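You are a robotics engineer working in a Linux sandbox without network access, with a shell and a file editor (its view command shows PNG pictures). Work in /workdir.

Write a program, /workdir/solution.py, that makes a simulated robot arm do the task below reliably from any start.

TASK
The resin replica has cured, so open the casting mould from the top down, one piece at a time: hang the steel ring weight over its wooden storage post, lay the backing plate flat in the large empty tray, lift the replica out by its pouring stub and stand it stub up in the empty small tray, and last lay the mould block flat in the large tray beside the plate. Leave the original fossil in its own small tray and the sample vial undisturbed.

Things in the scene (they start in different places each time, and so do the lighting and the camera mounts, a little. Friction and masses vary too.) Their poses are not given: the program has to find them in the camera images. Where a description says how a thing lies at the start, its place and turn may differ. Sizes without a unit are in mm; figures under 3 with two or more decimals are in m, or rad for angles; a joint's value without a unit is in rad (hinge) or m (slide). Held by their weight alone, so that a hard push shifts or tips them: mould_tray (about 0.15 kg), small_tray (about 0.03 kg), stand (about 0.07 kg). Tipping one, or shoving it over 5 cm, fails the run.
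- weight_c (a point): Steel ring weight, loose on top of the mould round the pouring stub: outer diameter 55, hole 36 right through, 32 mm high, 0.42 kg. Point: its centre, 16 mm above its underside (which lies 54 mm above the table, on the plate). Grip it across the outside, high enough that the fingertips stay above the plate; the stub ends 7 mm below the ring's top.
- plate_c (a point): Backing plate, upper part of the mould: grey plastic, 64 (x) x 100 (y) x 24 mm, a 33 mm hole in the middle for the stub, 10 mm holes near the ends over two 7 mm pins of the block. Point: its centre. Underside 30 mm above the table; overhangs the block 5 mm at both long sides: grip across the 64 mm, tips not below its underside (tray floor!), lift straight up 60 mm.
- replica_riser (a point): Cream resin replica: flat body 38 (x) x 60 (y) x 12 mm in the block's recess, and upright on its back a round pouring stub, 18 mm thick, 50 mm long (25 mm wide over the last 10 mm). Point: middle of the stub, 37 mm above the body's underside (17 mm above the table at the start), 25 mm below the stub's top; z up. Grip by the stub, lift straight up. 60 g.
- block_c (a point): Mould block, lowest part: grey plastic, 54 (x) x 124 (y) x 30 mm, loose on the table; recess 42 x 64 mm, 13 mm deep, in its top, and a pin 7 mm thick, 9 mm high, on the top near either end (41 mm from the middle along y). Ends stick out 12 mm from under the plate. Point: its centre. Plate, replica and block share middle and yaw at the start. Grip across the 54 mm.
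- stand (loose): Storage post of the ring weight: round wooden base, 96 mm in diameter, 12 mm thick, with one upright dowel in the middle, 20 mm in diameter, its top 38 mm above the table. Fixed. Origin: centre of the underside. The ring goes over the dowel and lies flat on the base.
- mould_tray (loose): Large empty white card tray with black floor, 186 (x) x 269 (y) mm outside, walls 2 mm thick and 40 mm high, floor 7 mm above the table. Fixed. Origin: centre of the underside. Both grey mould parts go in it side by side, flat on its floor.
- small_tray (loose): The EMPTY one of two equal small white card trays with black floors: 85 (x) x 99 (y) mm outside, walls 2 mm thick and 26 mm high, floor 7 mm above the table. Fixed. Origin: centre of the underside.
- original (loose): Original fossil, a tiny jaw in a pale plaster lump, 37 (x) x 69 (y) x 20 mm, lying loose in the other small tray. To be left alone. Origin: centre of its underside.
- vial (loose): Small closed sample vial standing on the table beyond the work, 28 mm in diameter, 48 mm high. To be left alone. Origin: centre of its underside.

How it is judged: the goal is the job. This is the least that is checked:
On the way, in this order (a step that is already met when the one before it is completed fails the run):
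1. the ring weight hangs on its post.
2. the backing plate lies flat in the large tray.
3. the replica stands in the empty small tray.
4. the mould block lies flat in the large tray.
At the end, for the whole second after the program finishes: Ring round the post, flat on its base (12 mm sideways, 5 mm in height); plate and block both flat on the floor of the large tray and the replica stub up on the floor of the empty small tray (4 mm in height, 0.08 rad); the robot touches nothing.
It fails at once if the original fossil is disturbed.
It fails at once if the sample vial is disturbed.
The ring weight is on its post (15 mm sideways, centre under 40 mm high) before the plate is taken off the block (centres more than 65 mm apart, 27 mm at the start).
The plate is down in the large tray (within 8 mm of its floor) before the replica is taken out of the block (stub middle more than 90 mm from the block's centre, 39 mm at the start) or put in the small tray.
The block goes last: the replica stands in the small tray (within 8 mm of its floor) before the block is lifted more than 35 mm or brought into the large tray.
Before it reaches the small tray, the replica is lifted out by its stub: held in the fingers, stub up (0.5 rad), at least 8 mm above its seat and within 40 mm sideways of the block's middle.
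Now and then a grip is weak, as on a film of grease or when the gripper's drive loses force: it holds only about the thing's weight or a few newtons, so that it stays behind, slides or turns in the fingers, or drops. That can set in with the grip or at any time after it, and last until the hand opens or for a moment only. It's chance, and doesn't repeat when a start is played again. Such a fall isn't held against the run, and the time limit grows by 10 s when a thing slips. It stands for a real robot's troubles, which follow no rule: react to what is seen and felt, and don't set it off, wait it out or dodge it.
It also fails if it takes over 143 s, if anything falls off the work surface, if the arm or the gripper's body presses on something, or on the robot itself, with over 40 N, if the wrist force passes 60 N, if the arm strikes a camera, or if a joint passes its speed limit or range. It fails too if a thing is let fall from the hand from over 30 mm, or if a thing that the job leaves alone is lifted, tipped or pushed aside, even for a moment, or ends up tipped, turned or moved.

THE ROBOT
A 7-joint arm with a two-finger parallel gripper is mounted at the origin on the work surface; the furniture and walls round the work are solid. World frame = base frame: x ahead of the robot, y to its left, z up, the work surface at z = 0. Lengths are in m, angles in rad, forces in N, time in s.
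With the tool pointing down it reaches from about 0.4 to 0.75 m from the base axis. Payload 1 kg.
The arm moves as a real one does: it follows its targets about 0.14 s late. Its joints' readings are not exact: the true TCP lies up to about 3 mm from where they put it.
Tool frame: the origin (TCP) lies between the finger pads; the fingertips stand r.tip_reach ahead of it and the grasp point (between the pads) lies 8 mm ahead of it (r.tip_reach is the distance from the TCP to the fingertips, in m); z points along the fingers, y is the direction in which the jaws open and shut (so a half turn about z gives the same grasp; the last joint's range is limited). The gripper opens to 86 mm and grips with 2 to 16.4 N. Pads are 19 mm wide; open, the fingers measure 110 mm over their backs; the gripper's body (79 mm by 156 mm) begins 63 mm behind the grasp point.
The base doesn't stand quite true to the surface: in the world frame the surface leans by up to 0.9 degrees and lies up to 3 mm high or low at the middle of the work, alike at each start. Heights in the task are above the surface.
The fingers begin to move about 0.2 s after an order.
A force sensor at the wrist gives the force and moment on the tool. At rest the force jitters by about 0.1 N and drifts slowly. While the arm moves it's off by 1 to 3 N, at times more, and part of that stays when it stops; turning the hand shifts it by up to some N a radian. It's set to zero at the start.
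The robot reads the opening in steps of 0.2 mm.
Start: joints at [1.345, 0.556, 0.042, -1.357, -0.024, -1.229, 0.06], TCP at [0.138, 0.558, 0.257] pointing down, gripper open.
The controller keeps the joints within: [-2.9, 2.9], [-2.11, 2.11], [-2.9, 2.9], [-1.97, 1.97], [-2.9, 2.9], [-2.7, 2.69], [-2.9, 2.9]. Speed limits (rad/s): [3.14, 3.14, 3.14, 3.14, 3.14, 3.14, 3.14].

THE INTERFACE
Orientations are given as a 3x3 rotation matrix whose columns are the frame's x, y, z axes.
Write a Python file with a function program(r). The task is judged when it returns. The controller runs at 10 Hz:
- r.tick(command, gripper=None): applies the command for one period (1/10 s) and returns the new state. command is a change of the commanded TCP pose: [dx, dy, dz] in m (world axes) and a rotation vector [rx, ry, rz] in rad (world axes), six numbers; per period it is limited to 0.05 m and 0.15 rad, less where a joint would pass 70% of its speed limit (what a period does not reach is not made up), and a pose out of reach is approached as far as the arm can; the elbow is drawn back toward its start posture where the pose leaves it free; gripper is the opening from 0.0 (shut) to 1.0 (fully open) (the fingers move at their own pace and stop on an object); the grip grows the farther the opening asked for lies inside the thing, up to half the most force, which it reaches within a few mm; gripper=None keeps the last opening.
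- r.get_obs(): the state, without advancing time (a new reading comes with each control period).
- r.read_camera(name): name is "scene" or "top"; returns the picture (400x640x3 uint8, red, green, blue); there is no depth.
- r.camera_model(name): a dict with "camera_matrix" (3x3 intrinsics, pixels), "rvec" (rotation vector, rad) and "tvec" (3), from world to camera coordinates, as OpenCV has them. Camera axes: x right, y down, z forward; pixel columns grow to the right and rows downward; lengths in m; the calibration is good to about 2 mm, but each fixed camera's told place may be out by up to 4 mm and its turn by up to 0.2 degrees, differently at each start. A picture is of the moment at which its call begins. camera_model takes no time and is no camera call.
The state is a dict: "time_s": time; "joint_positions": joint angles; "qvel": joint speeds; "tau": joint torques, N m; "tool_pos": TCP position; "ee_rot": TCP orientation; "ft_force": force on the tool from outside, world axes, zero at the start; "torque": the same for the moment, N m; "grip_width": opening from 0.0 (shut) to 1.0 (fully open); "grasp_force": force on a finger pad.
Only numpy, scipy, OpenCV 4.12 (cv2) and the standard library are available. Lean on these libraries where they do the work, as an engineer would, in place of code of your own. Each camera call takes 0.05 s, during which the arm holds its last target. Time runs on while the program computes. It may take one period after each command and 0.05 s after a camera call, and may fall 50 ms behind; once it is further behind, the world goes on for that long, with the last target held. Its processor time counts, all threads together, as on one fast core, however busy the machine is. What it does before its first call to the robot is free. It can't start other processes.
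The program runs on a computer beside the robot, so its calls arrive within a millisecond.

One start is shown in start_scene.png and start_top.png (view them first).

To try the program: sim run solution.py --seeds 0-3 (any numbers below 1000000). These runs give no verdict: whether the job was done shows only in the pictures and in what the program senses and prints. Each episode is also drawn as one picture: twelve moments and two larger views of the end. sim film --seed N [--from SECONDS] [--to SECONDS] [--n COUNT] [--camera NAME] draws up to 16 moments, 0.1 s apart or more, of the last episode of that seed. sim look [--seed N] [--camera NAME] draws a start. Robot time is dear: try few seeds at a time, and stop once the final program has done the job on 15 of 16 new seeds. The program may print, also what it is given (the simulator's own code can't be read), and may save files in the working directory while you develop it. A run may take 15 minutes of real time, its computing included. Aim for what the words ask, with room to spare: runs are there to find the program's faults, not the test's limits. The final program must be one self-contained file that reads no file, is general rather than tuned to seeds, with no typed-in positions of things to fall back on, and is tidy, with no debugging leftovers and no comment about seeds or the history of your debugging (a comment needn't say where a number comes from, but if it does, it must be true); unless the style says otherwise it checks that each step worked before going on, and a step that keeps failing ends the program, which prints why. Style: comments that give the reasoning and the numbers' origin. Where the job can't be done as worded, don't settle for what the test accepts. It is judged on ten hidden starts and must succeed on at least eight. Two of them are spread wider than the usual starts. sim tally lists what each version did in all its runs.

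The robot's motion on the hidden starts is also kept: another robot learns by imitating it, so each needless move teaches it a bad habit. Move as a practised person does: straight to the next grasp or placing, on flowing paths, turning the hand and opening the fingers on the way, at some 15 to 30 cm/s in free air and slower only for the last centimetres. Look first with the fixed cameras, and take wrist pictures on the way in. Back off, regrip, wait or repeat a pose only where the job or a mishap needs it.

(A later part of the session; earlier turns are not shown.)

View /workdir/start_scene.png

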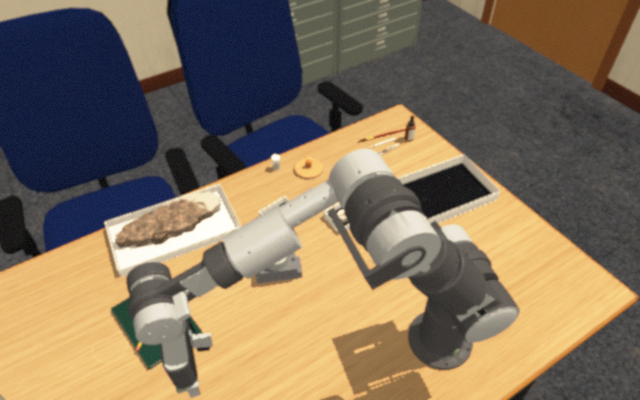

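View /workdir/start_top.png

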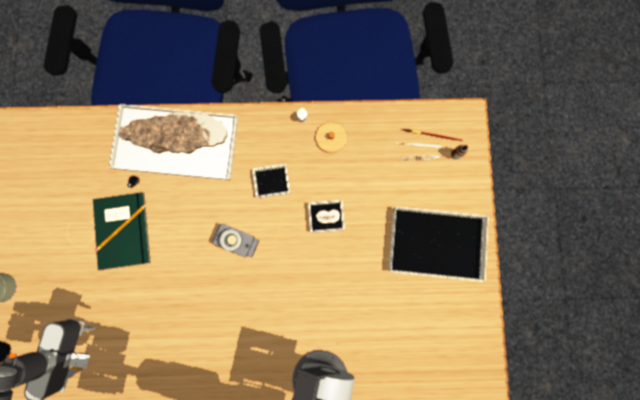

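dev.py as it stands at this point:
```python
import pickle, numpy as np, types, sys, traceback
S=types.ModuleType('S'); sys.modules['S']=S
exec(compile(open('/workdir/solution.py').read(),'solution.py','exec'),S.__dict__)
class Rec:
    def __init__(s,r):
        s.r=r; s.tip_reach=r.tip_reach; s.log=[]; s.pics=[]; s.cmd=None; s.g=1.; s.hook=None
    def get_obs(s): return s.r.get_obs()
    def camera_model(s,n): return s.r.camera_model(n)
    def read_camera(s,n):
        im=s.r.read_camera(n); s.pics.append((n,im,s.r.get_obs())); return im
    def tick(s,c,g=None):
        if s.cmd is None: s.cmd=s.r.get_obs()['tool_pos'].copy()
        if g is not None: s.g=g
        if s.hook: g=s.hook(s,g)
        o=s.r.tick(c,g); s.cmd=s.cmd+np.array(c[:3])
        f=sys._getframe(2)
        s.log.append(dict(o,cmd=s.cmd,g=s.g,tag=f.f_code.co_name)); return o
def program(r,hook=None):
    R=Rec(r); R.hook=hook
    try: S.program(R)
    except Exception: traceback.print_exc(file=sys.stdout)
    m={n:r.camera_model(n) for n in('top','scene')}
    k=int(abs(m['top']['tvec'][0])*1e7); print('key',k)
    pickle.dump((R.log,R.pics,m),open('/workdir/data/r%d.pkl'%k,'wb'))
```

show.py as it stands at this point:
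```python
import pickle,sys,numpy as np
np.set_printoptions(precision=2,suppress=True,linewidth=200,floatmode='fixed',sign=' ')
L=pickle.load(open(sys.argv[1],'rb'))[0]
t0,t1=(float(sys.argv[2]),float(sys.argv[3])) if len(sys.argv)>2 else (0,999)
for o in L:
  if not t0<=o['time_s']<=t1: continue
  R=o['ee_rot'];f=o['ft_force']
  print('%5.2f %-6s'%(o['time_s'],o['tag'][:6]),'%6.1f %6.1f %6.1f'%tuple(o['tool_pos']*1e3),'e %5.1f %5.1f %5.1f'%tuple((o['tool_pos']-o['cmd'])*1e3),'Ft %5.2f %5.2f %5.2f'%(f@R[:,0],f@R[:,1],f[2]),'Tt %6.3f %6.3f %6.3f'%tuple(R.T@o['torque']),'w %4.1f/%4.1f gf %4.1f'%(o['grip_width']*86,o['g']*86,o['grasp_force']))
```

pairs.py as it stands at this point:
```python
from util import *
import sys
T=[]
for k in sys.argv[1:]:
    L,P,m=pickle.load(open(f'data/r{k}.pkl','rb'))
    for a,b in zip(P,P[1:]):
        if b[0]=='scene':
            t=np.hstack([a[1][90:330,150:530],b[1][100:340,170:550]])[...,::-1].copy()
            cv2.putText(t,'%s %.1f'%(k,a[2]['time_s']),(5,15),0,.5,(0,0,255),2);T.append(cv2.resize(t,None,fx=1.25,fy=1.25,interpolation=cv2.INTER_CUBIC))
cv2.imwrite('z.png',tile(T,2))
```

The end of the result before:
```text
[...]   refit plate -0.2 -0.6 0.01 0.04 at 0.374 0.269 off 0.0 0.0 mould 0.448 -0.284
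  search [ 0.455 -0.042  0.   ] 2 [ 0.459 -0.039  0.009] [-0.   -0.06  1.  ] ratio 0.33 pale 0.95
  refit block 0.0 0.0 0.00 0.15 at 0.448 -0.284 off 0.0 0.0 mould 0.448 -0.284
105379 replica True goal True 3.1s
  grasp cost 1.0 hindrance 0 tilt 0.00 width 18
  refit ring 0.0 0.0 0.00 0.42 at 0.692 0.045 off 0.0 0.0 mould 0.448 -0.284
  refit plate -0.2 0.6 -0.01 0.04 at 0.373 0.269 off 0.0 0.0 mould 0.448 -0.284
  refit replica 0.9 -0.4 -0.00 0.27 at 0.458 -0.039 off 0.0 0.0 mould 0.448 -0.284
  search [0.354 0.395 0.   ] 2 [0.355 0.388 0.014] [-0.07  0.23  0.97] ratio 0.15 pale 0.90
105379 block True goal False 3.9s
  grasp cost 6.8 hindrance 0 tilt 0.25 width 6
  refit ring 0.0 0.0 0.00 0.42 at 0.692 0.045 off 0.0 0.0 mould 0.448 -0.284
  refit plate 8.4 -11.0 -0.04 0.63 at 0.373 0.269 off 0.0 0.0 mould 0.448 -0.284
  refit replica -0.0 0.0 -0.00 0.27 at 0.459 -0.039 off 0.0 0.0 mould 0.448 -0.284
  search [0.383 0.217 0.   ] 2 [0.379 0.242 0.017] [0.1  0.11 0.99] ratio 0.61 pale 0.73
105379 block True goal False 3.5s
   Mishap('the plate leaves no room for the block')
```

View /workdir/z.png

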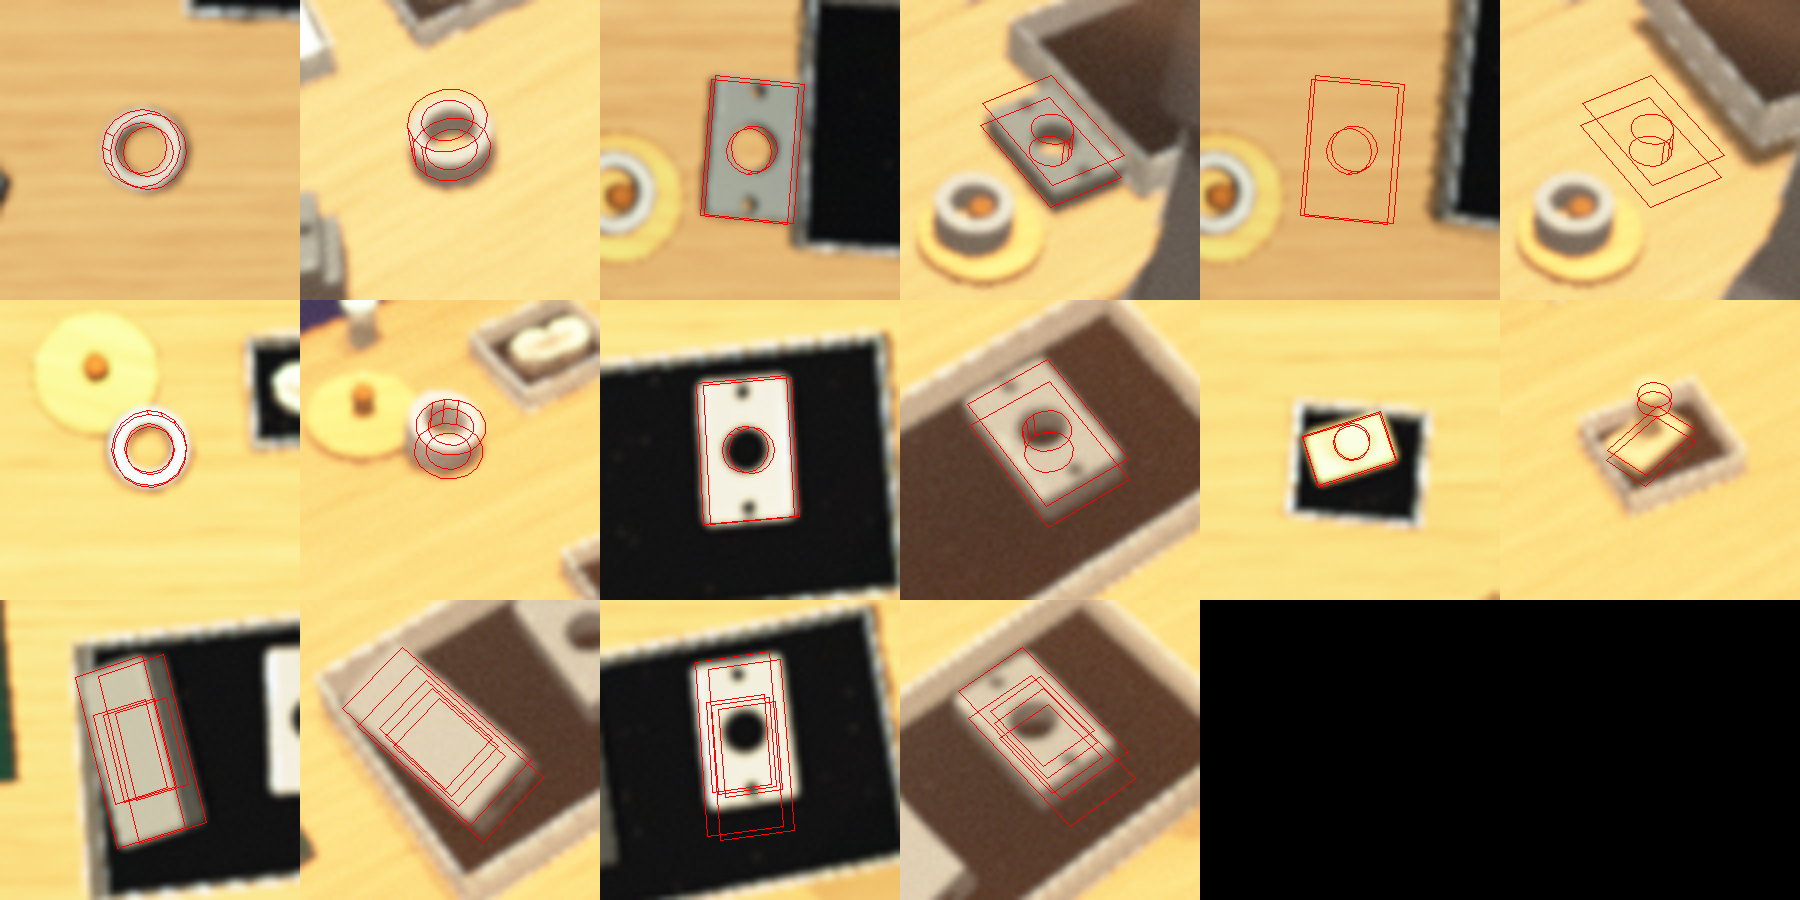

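```bash
cd /workdir; sim run dev.py --seeds 9-16 | tee -a all.log | grep -v "close\|error\|drawn\|printed"
```

```text
seed 9: ran (34.43 s, 0.48 s of it while the program computed)
  peaks (forces smoothed over 0.04 s; joint_speed as a share of its limit): {'wrist_N': 15.97, 'joint_speed': 0.41}
    4.6 s: the ring has slipped from the fingers
      touch ring high 0.0 F 3.9 track 1.9 -0.4
      refit ring -1.8 2.6 0.07 0.35 at 0.681 0.143 off -6.9 1.3 mould 0.477 0.228
      touch plate high -0.9 F 5.9 track 1.3 -0.5
      refit replica+block -0.9 0.1 -0.01 0.15 at 0.477 0.228 off -6.9 1.0 mould 0.477 0.228
      refit plate -2.4 3.4 -0.01 0.06 at 0.399 -0.259 off -6.9 1.0 mould 0.477 0.228
      touch replica high -1.2 F 6.4 track 1.2 -0.4
      refit replica -1.9 0.3 0.02 0.33 at 0.527 0.041 off -6.9 1.0 mould 0.477 0.228
      touch block high -0.1 F 15.2 track 1.5 -0.4
    The mould is open and every piece is in its place.
    key 149741
seed 10: ran (38.58 s, 0.53 s of it while the program computed)
  peaks (forces smoothed over 0.04 s; joint_speed as a share of its limit): {'wrist_N': 13.03, 'joint_speed': 0.47}
      touch ring high -0.3 F 2.9 track 2.0 -0.5
      refit plate+replica+block 0.1 0.6 -0.00 0.15 at 0.476 -0.391 off 1.1 0.2 mould 0.476 -0.391
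      refit ring 1.2 -4.0 -0.02 0.35 at 0.675 0.038 off 1.1 0.2 mould 0.476 -0.391
      touch plate high -0.3 F 7.9 track 2.1 0.0
      refit replica+block 0.5 1.3 0.00 0.16 at 0.477 -0.390 off 1.5 -2.3 mould 0.476 -0.391
      refit plate 4.7 -3.7 0.01 0.05 at 0.414 0.375 off 1.5 -2.3 mould 0.476 -0.391
      touch replica high -0.6 F 7.7 track 0.9 -0.3
      refit block -0.4 0.5 0.01 0.12 at 0.477 -0.389 off 1.5 -2.3 mould 0.476 -0.391
      refit replica -0.7 -1.0 0.01 0.40 at 0.610 -0.120 off 1.5 -2.3 mould 0.476 -0.391
      touch block high -0.7 F 7.9 track 1.8 -0.4
    The mould is open and every piece is in its place.
    key 11316
seed 11: ran (35.85 s, 0.3 s of it while the program computed)
  peaks (forces smoothed over 0.04 s; joint_speed as a share of its limit): {'wrist_N': 16.05, 'joint_speed': 0.45}
      touch ring high -0.3 F 5.5 track 1.9 -0.8
      refit ring 0.1 0.0 -0.00 0.47 at 0.553 -0.212 off 0.8 3.1 mould 0.466 -0.360
      touch plate high 1.4 F 12.5 track 0.8 -0.6
      refit replica+block -0.6 0.3 -0.02 0.29 at 0.466 -0.360 off 8.5 1.1 mould 0.466 -0.360
      refit plate 4.3 -2.6 -0.01 0.07 at 0.360 0.300 off 8.5 1.1 mould 0.466 -0.360
      touch replica high -0.5 F 3.2 track 2.0 -0.1
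      refit block -0.6 -0.3 0.00 0.19 at 0.465 -0.360 off 8.5 1.1 mould 0.466 -0.360
      refit replica 2.3 -1.6 0.03 0.47 at 0.600 -0.006 off 8.5 1.1 mould 0.466 -0.360
      touch block high -0.5 F 14.0 track 1.5 -0.1
    The mould is open and every piece is in its place.
    key 21972
seed 12: ran (34.67 s, 0.32 s of it while the program computed)
  peaks (forces smoothed over 0.04 s; joint_speed as a share of its limit): {'wrist_N': 15.94, 'joint_speed': 0.5}
      touch ring high 0.0 F 5.6 track 2.2 1.4
      refit plate+replica+block -0.0 -0.0 -0.00 0.11 at 0.443 0.402 off -2.3 0.1 mould 0.443 0.402
      refit ring -0.1 1.4 0.00 0.28 at 0.651 0.092 off -2.3 0.1 mould 0.443 0.402
      touch plate high -0.4 F 7.4 track 1.7 -0.8
      refit replica+block 0.1 0.1 -0.01 0.14 at 0.443 0.402 off -2.3 -0.5 mould 0.443 0.402
      refit plate -4.5 3.2 -0.01 0.06 at 0.460 -0.367 off -2.3 -0.5 mould 0.443 0.402
      touch replica high -0.2 F 9.3 track 1.6 -0.7
      refit block -1.4 -0.8 -0.00 0.11 at 0.443 0.402 off -2.3 -0.5 mould 0.443 0.402
      refit replica -2.2 -0.3 -0.00 0.31 at 0.473 0.039 off -2.3 -0.5 mould 0.443 0.402
      touch block high -0.2 F 8.2 track 1.8 -0.9
    The mould is open and every piece is in its place.
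    key 157333
seed 13: ran (33.87 s, 0.33 s of it while the program computed)
  peaks (forces smoothed over 0.04 s; joint_speed as a share of its limit): {'wrist_N': 12.56, 'joint_speed': 0.5}
      touch ring high -0.1 F 7.7 track 1.9 -0.3
      refit ring 0.1 1.4 -0.02 0.27 at 0.565 0.064 off -1.7 2.9 mould 0.396 0.307
      touch plate high -1.3 F 8.3 track 1.3 -2.6
      refit replica+block 0.5 -0.7 0.00 0.10 at 0.396 0.307 off -1.5 3.0 mould 0.396 0.307
      refit plate -1.5 3.2 0.01 0.04 at 0.491 -0.394 off -1.5 3.0 mould 0.396 0.307
      touch replica high -1.0 F 4.2 track 1.4 -0.4
      refit replica 0.6 0.5 -0.01 0.28 at 0.697 0.092 off -1.5 3.0 mould 0.396 0.307
      touch block high -0.1 F 7.5 track 1.7 -0.7
    The mould is open and every piece is in its place.
    key 215997
seed 14: ran (49.05 s, 3.15 s of it while the program computed)
  peaks (forces smoothed over 0.04 s; joint_speed as a share of its limit): {'wrist_N': 15.06, 'joint_speed': 0.25}
    4.2 s: the ring has slipped from the fingers
    7.3 s: the ring has slipped from the fingers
      search [ 0.826 -0.179  0.   ] 1 [ 0.7984 -0.1864  0.0138] [0.49 0.1  0.86] ratio 0.92 pale 0.13
      search [ 0.82  -0.081  0.   ] 1 [ 0.7854 -0.0885  0.0202] [0.74 0.01 0.68] ratio 0.91 pale 0.11
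      search [0.464 0.411 0.   ] 2 [0.4634 0.412  0.055 ] [-0.04  0.    1.  ] ratio 0.80 pale 1.00
      refit plate+replica+block 0.0 0.0 0.00 0.28 at 0.465 0.409 off 0.1 0.5 mould 0.465 0.409
      grasp cost 0.3 hindrance 0 tilt 0.00 width 55
      touch ring high 0.1 F 5.7 track 2.6 0.0
      refit plate+replica+block -0.0 -0.1 -0.01 0.18 at 0.465 0.409 off 0.1 0.5 mould 0.465 0.409
      refit ring 0.7 3.9 -0.00 0.35 at 0.649 -0.111 off 0.1 0.5 mould 0.465 0.409
      touch plate high 0.0 F 8.3 track 1.3 -0.6
      refit replica+block 0.0 0.0 0.00 0.19 at 0.465 0.409 off 1.2 0.3 mould 0.465 0.409
      refit plate -4.5 3.3 -0.04 0.09 at 0.413 -0.332 off 1.2 0.3 mould 0.465 0.409
      touch replica high -0.4 F 3.3 track 2.0 -0.6
      refit replica -2.3 0.8 -0.01 0.34 at 0.677 0.093 off 1.2 0.3 mould 0.465 0.409
      touch block high -0.4 F 7.7 track 1.2 -0.6
    The mould is open and every piece is in its place.
    key 217821
seed 15: ran (33.05 s, 0.3 s of it while the program computed)
  peaks (forces smoothed over 0.04 s; joint_speed as a share of its limit): {'wrist_N': 14.62, 'joint_speed': 0.26}
      touch ring high -0.0 F 6.4 track 2.3 0.3
      refit plate+replica+block 0.0 0.0 0.00 0.12 at 0.428 -0.183 off 1.9 0.3 mould 0.428 -0.183
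      refit ring 1.8 -2.8 -0.02 0.32 at 0.565 0.140 off 1.9 0.3 mould 0.428 -0.183
      touch plate high -0.3 F 10.3 track 1.6 0.2
      refit replica+block -1.1 1.3 -0.01 0.13 at 0.428 -0.183 off 2.3 -2.2 mould 0.428 -0.183
      refit plate 0.8 -1.6 -0.01 0.05 at 0.380 0.301 off 2.3 -2.2 mould 0.428 -0.183
      touch replica high -0.5 F 11.9 track 1.1 -0.4
      refit block -0.7 1.1 0.01 0.09 at 0.427 -0.182 off 2.3 -2.2 mould 0.428 -0.183
      touch block high -0.3 F 11.8 track 1.6 -0.3
    The mould is open and every piece is in its place.
    key 158818
seed 16: ran (34.16 s, 0.31 s of it while the program computed)
  peaks (forces smoothed over 0.04 s; joint_speed as a share of its limit): {'wrist_N': 14.63, 'joint_speed': 0.49}
      touch ring high -0.1 F 12.0 track 1.8 -0.4
      refit ring -0.0 1.0 -0.00 0.29 at 0.464 0.002 off 0.8 -0.2 mould 0.401 0.240
      touch plate high -0.2 F 6.4 track 1.6 -1.3
      refit replica+block -0.6 -0.9 0.01 0.15 at 0.401 0.240 off 1.9 5.3 mould 0.401 0.240
      refit plate -1.4 2.5 0.00 0.05 at 0.363 -0.444 off 1.9 5.3 mould 0.401 0.240
      touch replica high 0.0 F 4.1 track 2.2 -0.7
      refit replica 0.6 1.9 0.01 0.35 at 0.711 -0.000 off 1.9 5.3 mould 0.401 0.240
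      touch block high -0.1 F 13.2 track 2.5 -0.3
    The mould is open and every piece is in its place.
    key 88541
8 run
```

```bash
cd /workdir; python3 show.py data/r217821.pkl 3.0 4.3; echo;  python3 show.py data/r217821.pkl 6.2 7.4; echo; python3 show.py data/r217821.pkl 16.4 18.4;echo; python3 show.py data/r149741.pkl 3.4 4.7; python3 pairs.py 217821
cat > calib.py <<'E'
import re,numpy as np,sys
np.set_printoptions(precision=2,suppress=True)
txt=open(sys.argv[1]).read();X=[];Y=[];N=[];T=[]
for ep in txt.split('seed ')[1:]:
    if 'INJECT' in ep: continue
    for m in re.finditer(r'touch (\w+) high \S+ F \S+ track (\S+) (\S+)',ep): T.append([float(m[2]),float(m[3])])
    for m in re.finditer(r'refit (ring|plate|replica) (\S+) (\S+) \S+ \S+ at (\S+) (\S+) off \S+ \S+ mould (\S+) (\S+)',ep):
        v=list(map(float,m.groups()[1:]));Y.append(v[:2]);X.append([v[2]-v[4],v[3]-v[5]]);N.append(m[1])
X,Y,N=np.array(X),np.array(Y),np.array(N)
A=np.linalg.lstsq(X,Y,rcond=None)[0];print(len(X),'dErr/dx',A[0],'dErr/dy',A[1],'rms',np.sqrt((Y**2).mean(0)),'->',(Y-X@A).std(0),'track',np.mean(T,0))
for n in set(N): print(n,(Y-X@A)[N==n].mean(0),np.abs((Y-X@A)[N==n]).max(0))
E
python3 calib.py all.log
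```

View /workdir/z.png

```text
 3.07 close   461.6  408.3   76.1 e   0.0  -1.2  -3.5 Ft -0.51 -0.23 -0.92 Tt -0.026  0.000 -0.002 w 71.7/63.0 gf  0.0
 3.17 close   462.1  408.7   77.5 e   0.5  -0.8  -2.1 Ft -0.18 -0.69 -0.19 Tt -0.013  0.009  0.001 w 67.7/59.0 gf  0.0
 3.27 close   462.4  409.0   78.7 e   0.8  -0.5  -0.9 Ft -0.29 -0.38 -0.01 Tt -0.013  0.005 -0.004 w 63.7/55.0 gf  0.0
 3.37 close   462.4  409.1   79.2 e   0.8  -0.4  -0.4 Ft -0.35 -0.50 -0.08 Tt -0.016  0.004 -0.003 w 59.7/51.0 gf  0.0
 3.47 close   462.4  409.0   79.4 e   0.8  -0.5  -0.2 Ft -0.09 -0.45 -0.79 Tt -0.025  0.014 -0.003 w 56.0/47.0 gf  8.2
 3.57 close   462.4  409.0   79.4 e   0.8  -0.5  -0.2 Ft  0.02 -0.38 -0.98 Tt -0.015  0.035 -0.003 w 56.0/ 0.0 gf  8.2
 3.67 place   462.4  409.0   79.4 e  -0.3  -1.5  -3.3 Ft -0.11 -0.32 -2.72 Tt -0.034  0.048  0.007 w 56.0/ 0.0 gf  8.2
 3.77 place   461.8  409.0   80.3 e  -2.3  -2.8 -11.1 Ft  0.01 -0.88 -3.54 Tt  0.089  0.059 -0.001 w 56.0/ 0.0 gf  8.2
 3.87 place   460.8  408.1   86.3 e  -2.9  -3.2 -18.6 Ft -0.03 -0.73 -4.37 Tt -0.057 -0.055 -0.010 w 56.0/ 0.0 gf  8.2
 3.97 place   463.2  409.7  100.2 e   1.0  -0.3 -18.5 Ft -0.34 -1.07 -2.25 Tt  0.039 -0.028 -0.036 w 53.5/ 0.0 gf  8.3
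 4.07 place   464.5  410.0  116.5 e   2.1   2.5 -13.5 Ft  0.63 -1.07 -0.37 Tt  0.008  0.030  0.004 w 21.5/ 0.0 gf  0.0
 4.17 still_  464.2  408.7  128.3 e   1.9   1.3  -1.7 Ft -0.75  0.15  0.30 Tt -0.038 -0.017  0.007 w  2.7/ 0.0 gf  0.0
 4.27 open_t  464.4  407.5  131.3 e   2.1   0.1   1.3 Ft -0.74 -0.35  0.21 Tt -0.034  0.010 -0.007 w  0.4/83.0 gf  0.0

 6.27 close   462.2  408.7   78.4 e   0.6  -0.5  -1.2 Ft -0.35 -0.70  0.03 Tt -0.015  0.002 -0.009 w 63.7/55.0 gf  0.0
 6.37 close   462.1  408.6   78.1 e   0.5  -0.6  -1.5 Ft -0.61 -0.17 -0.02 Tt -0.004  0.011 -0.008 w 59.7/51.0 gf  0.0
 6.47 close   462.3  409.4   78.0 e   0.7   0.2  -1.5 Ft -0.06 -1.09 -0.45 Tt  0.107  0.044 -0.000 w 55.7/47.0 gf  0.3
 6.57 close   462.2  409.5   78.0 e   0.3  -1.1  -1.6 Ft -0.82 -0.30  0.97 Tt  0.135 -0.080 -0.014 w 54.0/43.0 gf  8.2
 6.67 close   462.2  409.5   78.0 e   0.3  -1.1  -1.6 Ft -0.76  0.03  2.00 Tt  0.011 -0.084 -0.010 w 54.0/ 0.0 gf  8.2
 6.77 place   462.2  409.5   78.0 e  -0.8  -2.1  -4.7 Ft -0.11 -1.03 -1.56 Tt  0.112  0.054 -0.006 w 54.0/ 0.0 gf  8.2
 6.87 place   460.2  408.0   78.7 e  -4.3  -4.8 -12.1 Ft -0.67  0.18 -4.15 Tt -0.053 -0.013 -0.004 w 53.7/ 0.0 gf  8.2
 6.97 place   461.6  409.2   85.5 e  -2.4  -3.3 -18.5 Ft -0.65 -0.85 -3.95 Tt  0.011 -0.005  0.002 w 53.7/ 0.0 gf  8.2
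 7.07 place   463.8  410.9   99.5 e   1.4  -0.1 -18.3 Ft -0.22 -0.20 -3.77 Tt  0.016  0.031 -0.004 w 53.7/ 0.0 gf  8.2
 7.17 place   464.4  411.1  115.4 e   1.7   2.8 -13.5 Ft  0.13 -0.09 -0.04 Tt -0.027 -0.007  0.005 w 23.7/ 0.0 gf  0.0
 7.27 still_  464.7  409.7  127.3 e   2.0   1.3  -1.5 Ft -0.44  0.49  0.26 Tt -0.040 -0.006 -0.000 w  3.1/ 0.0 gf  0.0
 7.37 open_t  464.8  408.3  130.2 e   2.2  -0.0   1.4 Ft -0.26 -0.33 -0.08 Tt -0.029  0.022  0.008 w  0.4/83.0 gf  0.0

16.45 place   464.4  410.8   79.5 e  -2.0  -0.7 -11.9 Ft  2.34 -1.16  2.65 Tt  0.086  0.332 -0.004 w 56.0/ 0.0 gf  8.2
16.55 place   459.3  406.9   81.0 e  -6.6  -4.2 -23.8 Ft -0.87 -0.72 -5.89 Tt -0.079 -0.140  0.011 w 56.0/ 0.0 gf  8.2
16.65 place   462.5  407.3   94.9 e  -1.9  -2.4 -23.7 Ft  0.93 -1.22 -4.82 Tt -0.019  0.036  0.011 w 56.0/ 0.0 gf  8.2
16.75 place   465.8  408.4  113.6 e   1.4   1.1 -16.3 Ft  0.36 -0.50 -2.39 Tt -0.005  0.068  0.004 w 56.0/ 0.0 gf  8.2
16.85 place   465.2  406.7  126.2 e  -3.5  11.4 -10.1 Ft -0.79 -0.80 -2.96 Tt  0.067 -0.030 -0.010 w 56.0/ 0.0 gf  8.2
16.95 place   469.6  400.5  135.6 e  -6.1  25.0  -3.7 Ft -0.45 -1.75 -2.71 Tt  0.141 -0.031  0.002 w 56.0/ 0.0 gf  8.2
17.05 place   475.8  383.1  140.4 e  -9.0  33.3   0.2 Ft -1.01 -0.62 -3.02 Tt -0.006 -0.026  0.004 w 56.0/ 0.0 gf  8.2
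17.15 place   482.7  359.7  140.7 e -11.3  36.1   0.8 Ft -0.29 -0.96 -3.14 Tt  0.047 -0.043  0.002 w 56.0/ 0.0 gf  8.2
17.25 place   493.2  333.1  141.6 e -10.1  35.8   2.7 Ft -0.50 -0.85 -3.41 Tt -0.023  0.021  0.002 w 56.0/ 0.0 gf  8.2
17.35 place   502.7  306.3  141.0 e  -9.9  35.2   3.3 Ft -0.47 -0.39 -3.38 Tt -0.032 -0.004 -0.005 w 56.0/ 0.0 gf  8.2
17.45 place   511.8  280.4  139.8 e -10.0  35.6   3.7 Ft -0.37 -0.50 -3.48 Tt -0.007 -0.005 -0.015 w 56.0/ 0.0 gf  8.2
17.55 place   521.3  254.0  138.4 e  -9.8  35.5   4.1 Ft -0.47 -0.69 -3.98 Tt -0.035  0.001 -0.011 w 56.0/ 0.0 gf  8.2
17.65 place   530.6  227.7  136.8 e  -9.7  35.4   4.4 Ft  0.31 -0.37 -4.27 Tt -0.031 -0.005  0.002 w 56.0/ 0.0 gf  8.2
17.75 place   539.9  201.6  135.1 e  -9.7  35.5   4.7 Ft -0.64 -1.34 -4.07 Tt -0.012 -0.003  0.003 w 56.0/ 0.0 gf  8.2
17.85 place   549.6  175.4  134.9 e  -9.3  35.5   6.7 Ft -0.32 -0.49 -3.50 Tt -0.029 -0.010  0.002 w 56.0/ 0.0 gf  8.2
17.95 place   558.2  148.8  134.7 e  -9.9  35.1   8.7 Ft  0.14 -0.35 -2.78 Tt -0.030  0.006 -0.008 w 56.0/ 0.0 gf  8.2
18.05 place   565.1  121.7  131.5 e -12.3  34.2   7.8 Ft  0.33  0.14 -3.91 Tt -0.018 -0.062  0.006 w 56.0/ 0.0 gf  8.2
18.15 place   575.2   94.9  129.4 e -11.4  33.5   8.2 Ft  0.39 -0.59 -4.19 Tt -0.022 -0.013  0.001 w 56.0/ 0.0 gf  8.2
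18.25 place   584.6   67.2  127.3 e -11.2  32.1   8.8 Ft -0.55 -0.70 -4.11 Tt -0.059 -0.013 -0.002 w 56.0/ 0.0 gf  8.2
18.35 place   593.6   40.4  124.7 e -11.5  31.4   8.9 Ft -0.57  0.11 -4.25 Tt -0.042 -0.006  0.007 w 56.0/ 0.0 gf  8.2

 3.42 close   475.7  229.4   79.9 e   1.2  -0.2   0.5 Ft  0.10 -0.14 -0.63 Tt  0.014  0.000 -0.001 w 75.6/67.0 gf  0.0
 3.52 close   475.7  229.3   79.8 e   1.2  -0.2   0.4 Ft -0.20 -0.05 -0.55 Tt  0.007  0.009 -0.003 w 71.7/63.0 gf  0.0
 3.62 close   475.4  229.3   79.7 e   0.9  -0.2   0.4 Ft  0.17 -0.57 -0.12 Tt  0.104  0.009  0.006 w 67.7/59.0 gf  0.2
 3.72 close   474.1  229.5   79.3 e   6.8  -1.3  -0.1 Ft  0.06 -1.72  1.50 Tt  0.327  0.065 -0.001 w 63.7/55.0 gf  0.8
 3.82 close   470.8  228.2   76.6 e   3.5  -2.7  -2.7 Ft -0.17  0.27 -1.12 Tt  0.002  0.004  0.005 w 59.7/51.0 gf  0.0
 3.92 close   468.8  229.1   76.1 e   1.5  -1.8  -3.3 Ft -0.46  0.96 -1.63 Tt -0.156 -0.006 -0.000 w 56.0/47.0 gf  8.2
 4.02 close   467.2  229.7   76.1 e  -0.1  -1.2  -3.3 Ft  0.65  0.31 -4.21 Tt -0.075 -0.031  0.013 w 56.0/ 0.0 gf  8.2
 4.12 place   466.8  230.4   77.1 e  -1.8  -1.1  -5.3 Ft  0.16 -0.25 -4.44 Tt -0.016 -0.039  0.005 w 56.0/ 0.0 gf  8.2
 4.22 place   466.5  230.5   79.4 e  -3.9  -1.9 -10.7 Ft  0.18  0.55 -3.85 Tt -0.174  0.029  0.006 w 56.0/ 0.0 gf  8.2
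 4.32 place   466.5  230.9   86.0 e  -3.4  -1.3 -16.6 Ft -0.57 -0.41 -4.03 Tt  0.015 -0.070  0.015 w 55.7/ 0.0 gf  8.2
 4.42 place   468.7  232.3   98.4 e   0.7   1.1 -17.5 Ft  0.86  0.37 -3.43 Tt -0.086 -0.045  0.056 w 53.7/ 0.0 gf  8.3
 4.52 place   469.7  231.8  113.6 e   1.1   1.4 -14.7 Ft -0.39 -0.26  0.39 Tt  0.008 -0.050 -0.008 w 25.0/ 0.0 gf  0.0
 4.62 still_  470.0  231.5  125.5 e   1.4   1.1  -2.8 Ft -0.29 -0.12  0.29 Tt  0.017 -0.004 -0.004 w  3.3/ 0.0 gf  0.0
23 dErr/dx [ 2.13 -0.04] dErr/dy [ 4.17 -4.7 ] rms [2.29 2.39] -> [1.29 0.97] track [ 1.7  -0.44]
plate [0.28 0.1 ] [1.77 1.11]
replica [-0.46 -0.38] [2.12 2.01]
ring [0.18 0.15] [2.48 2.21]
```

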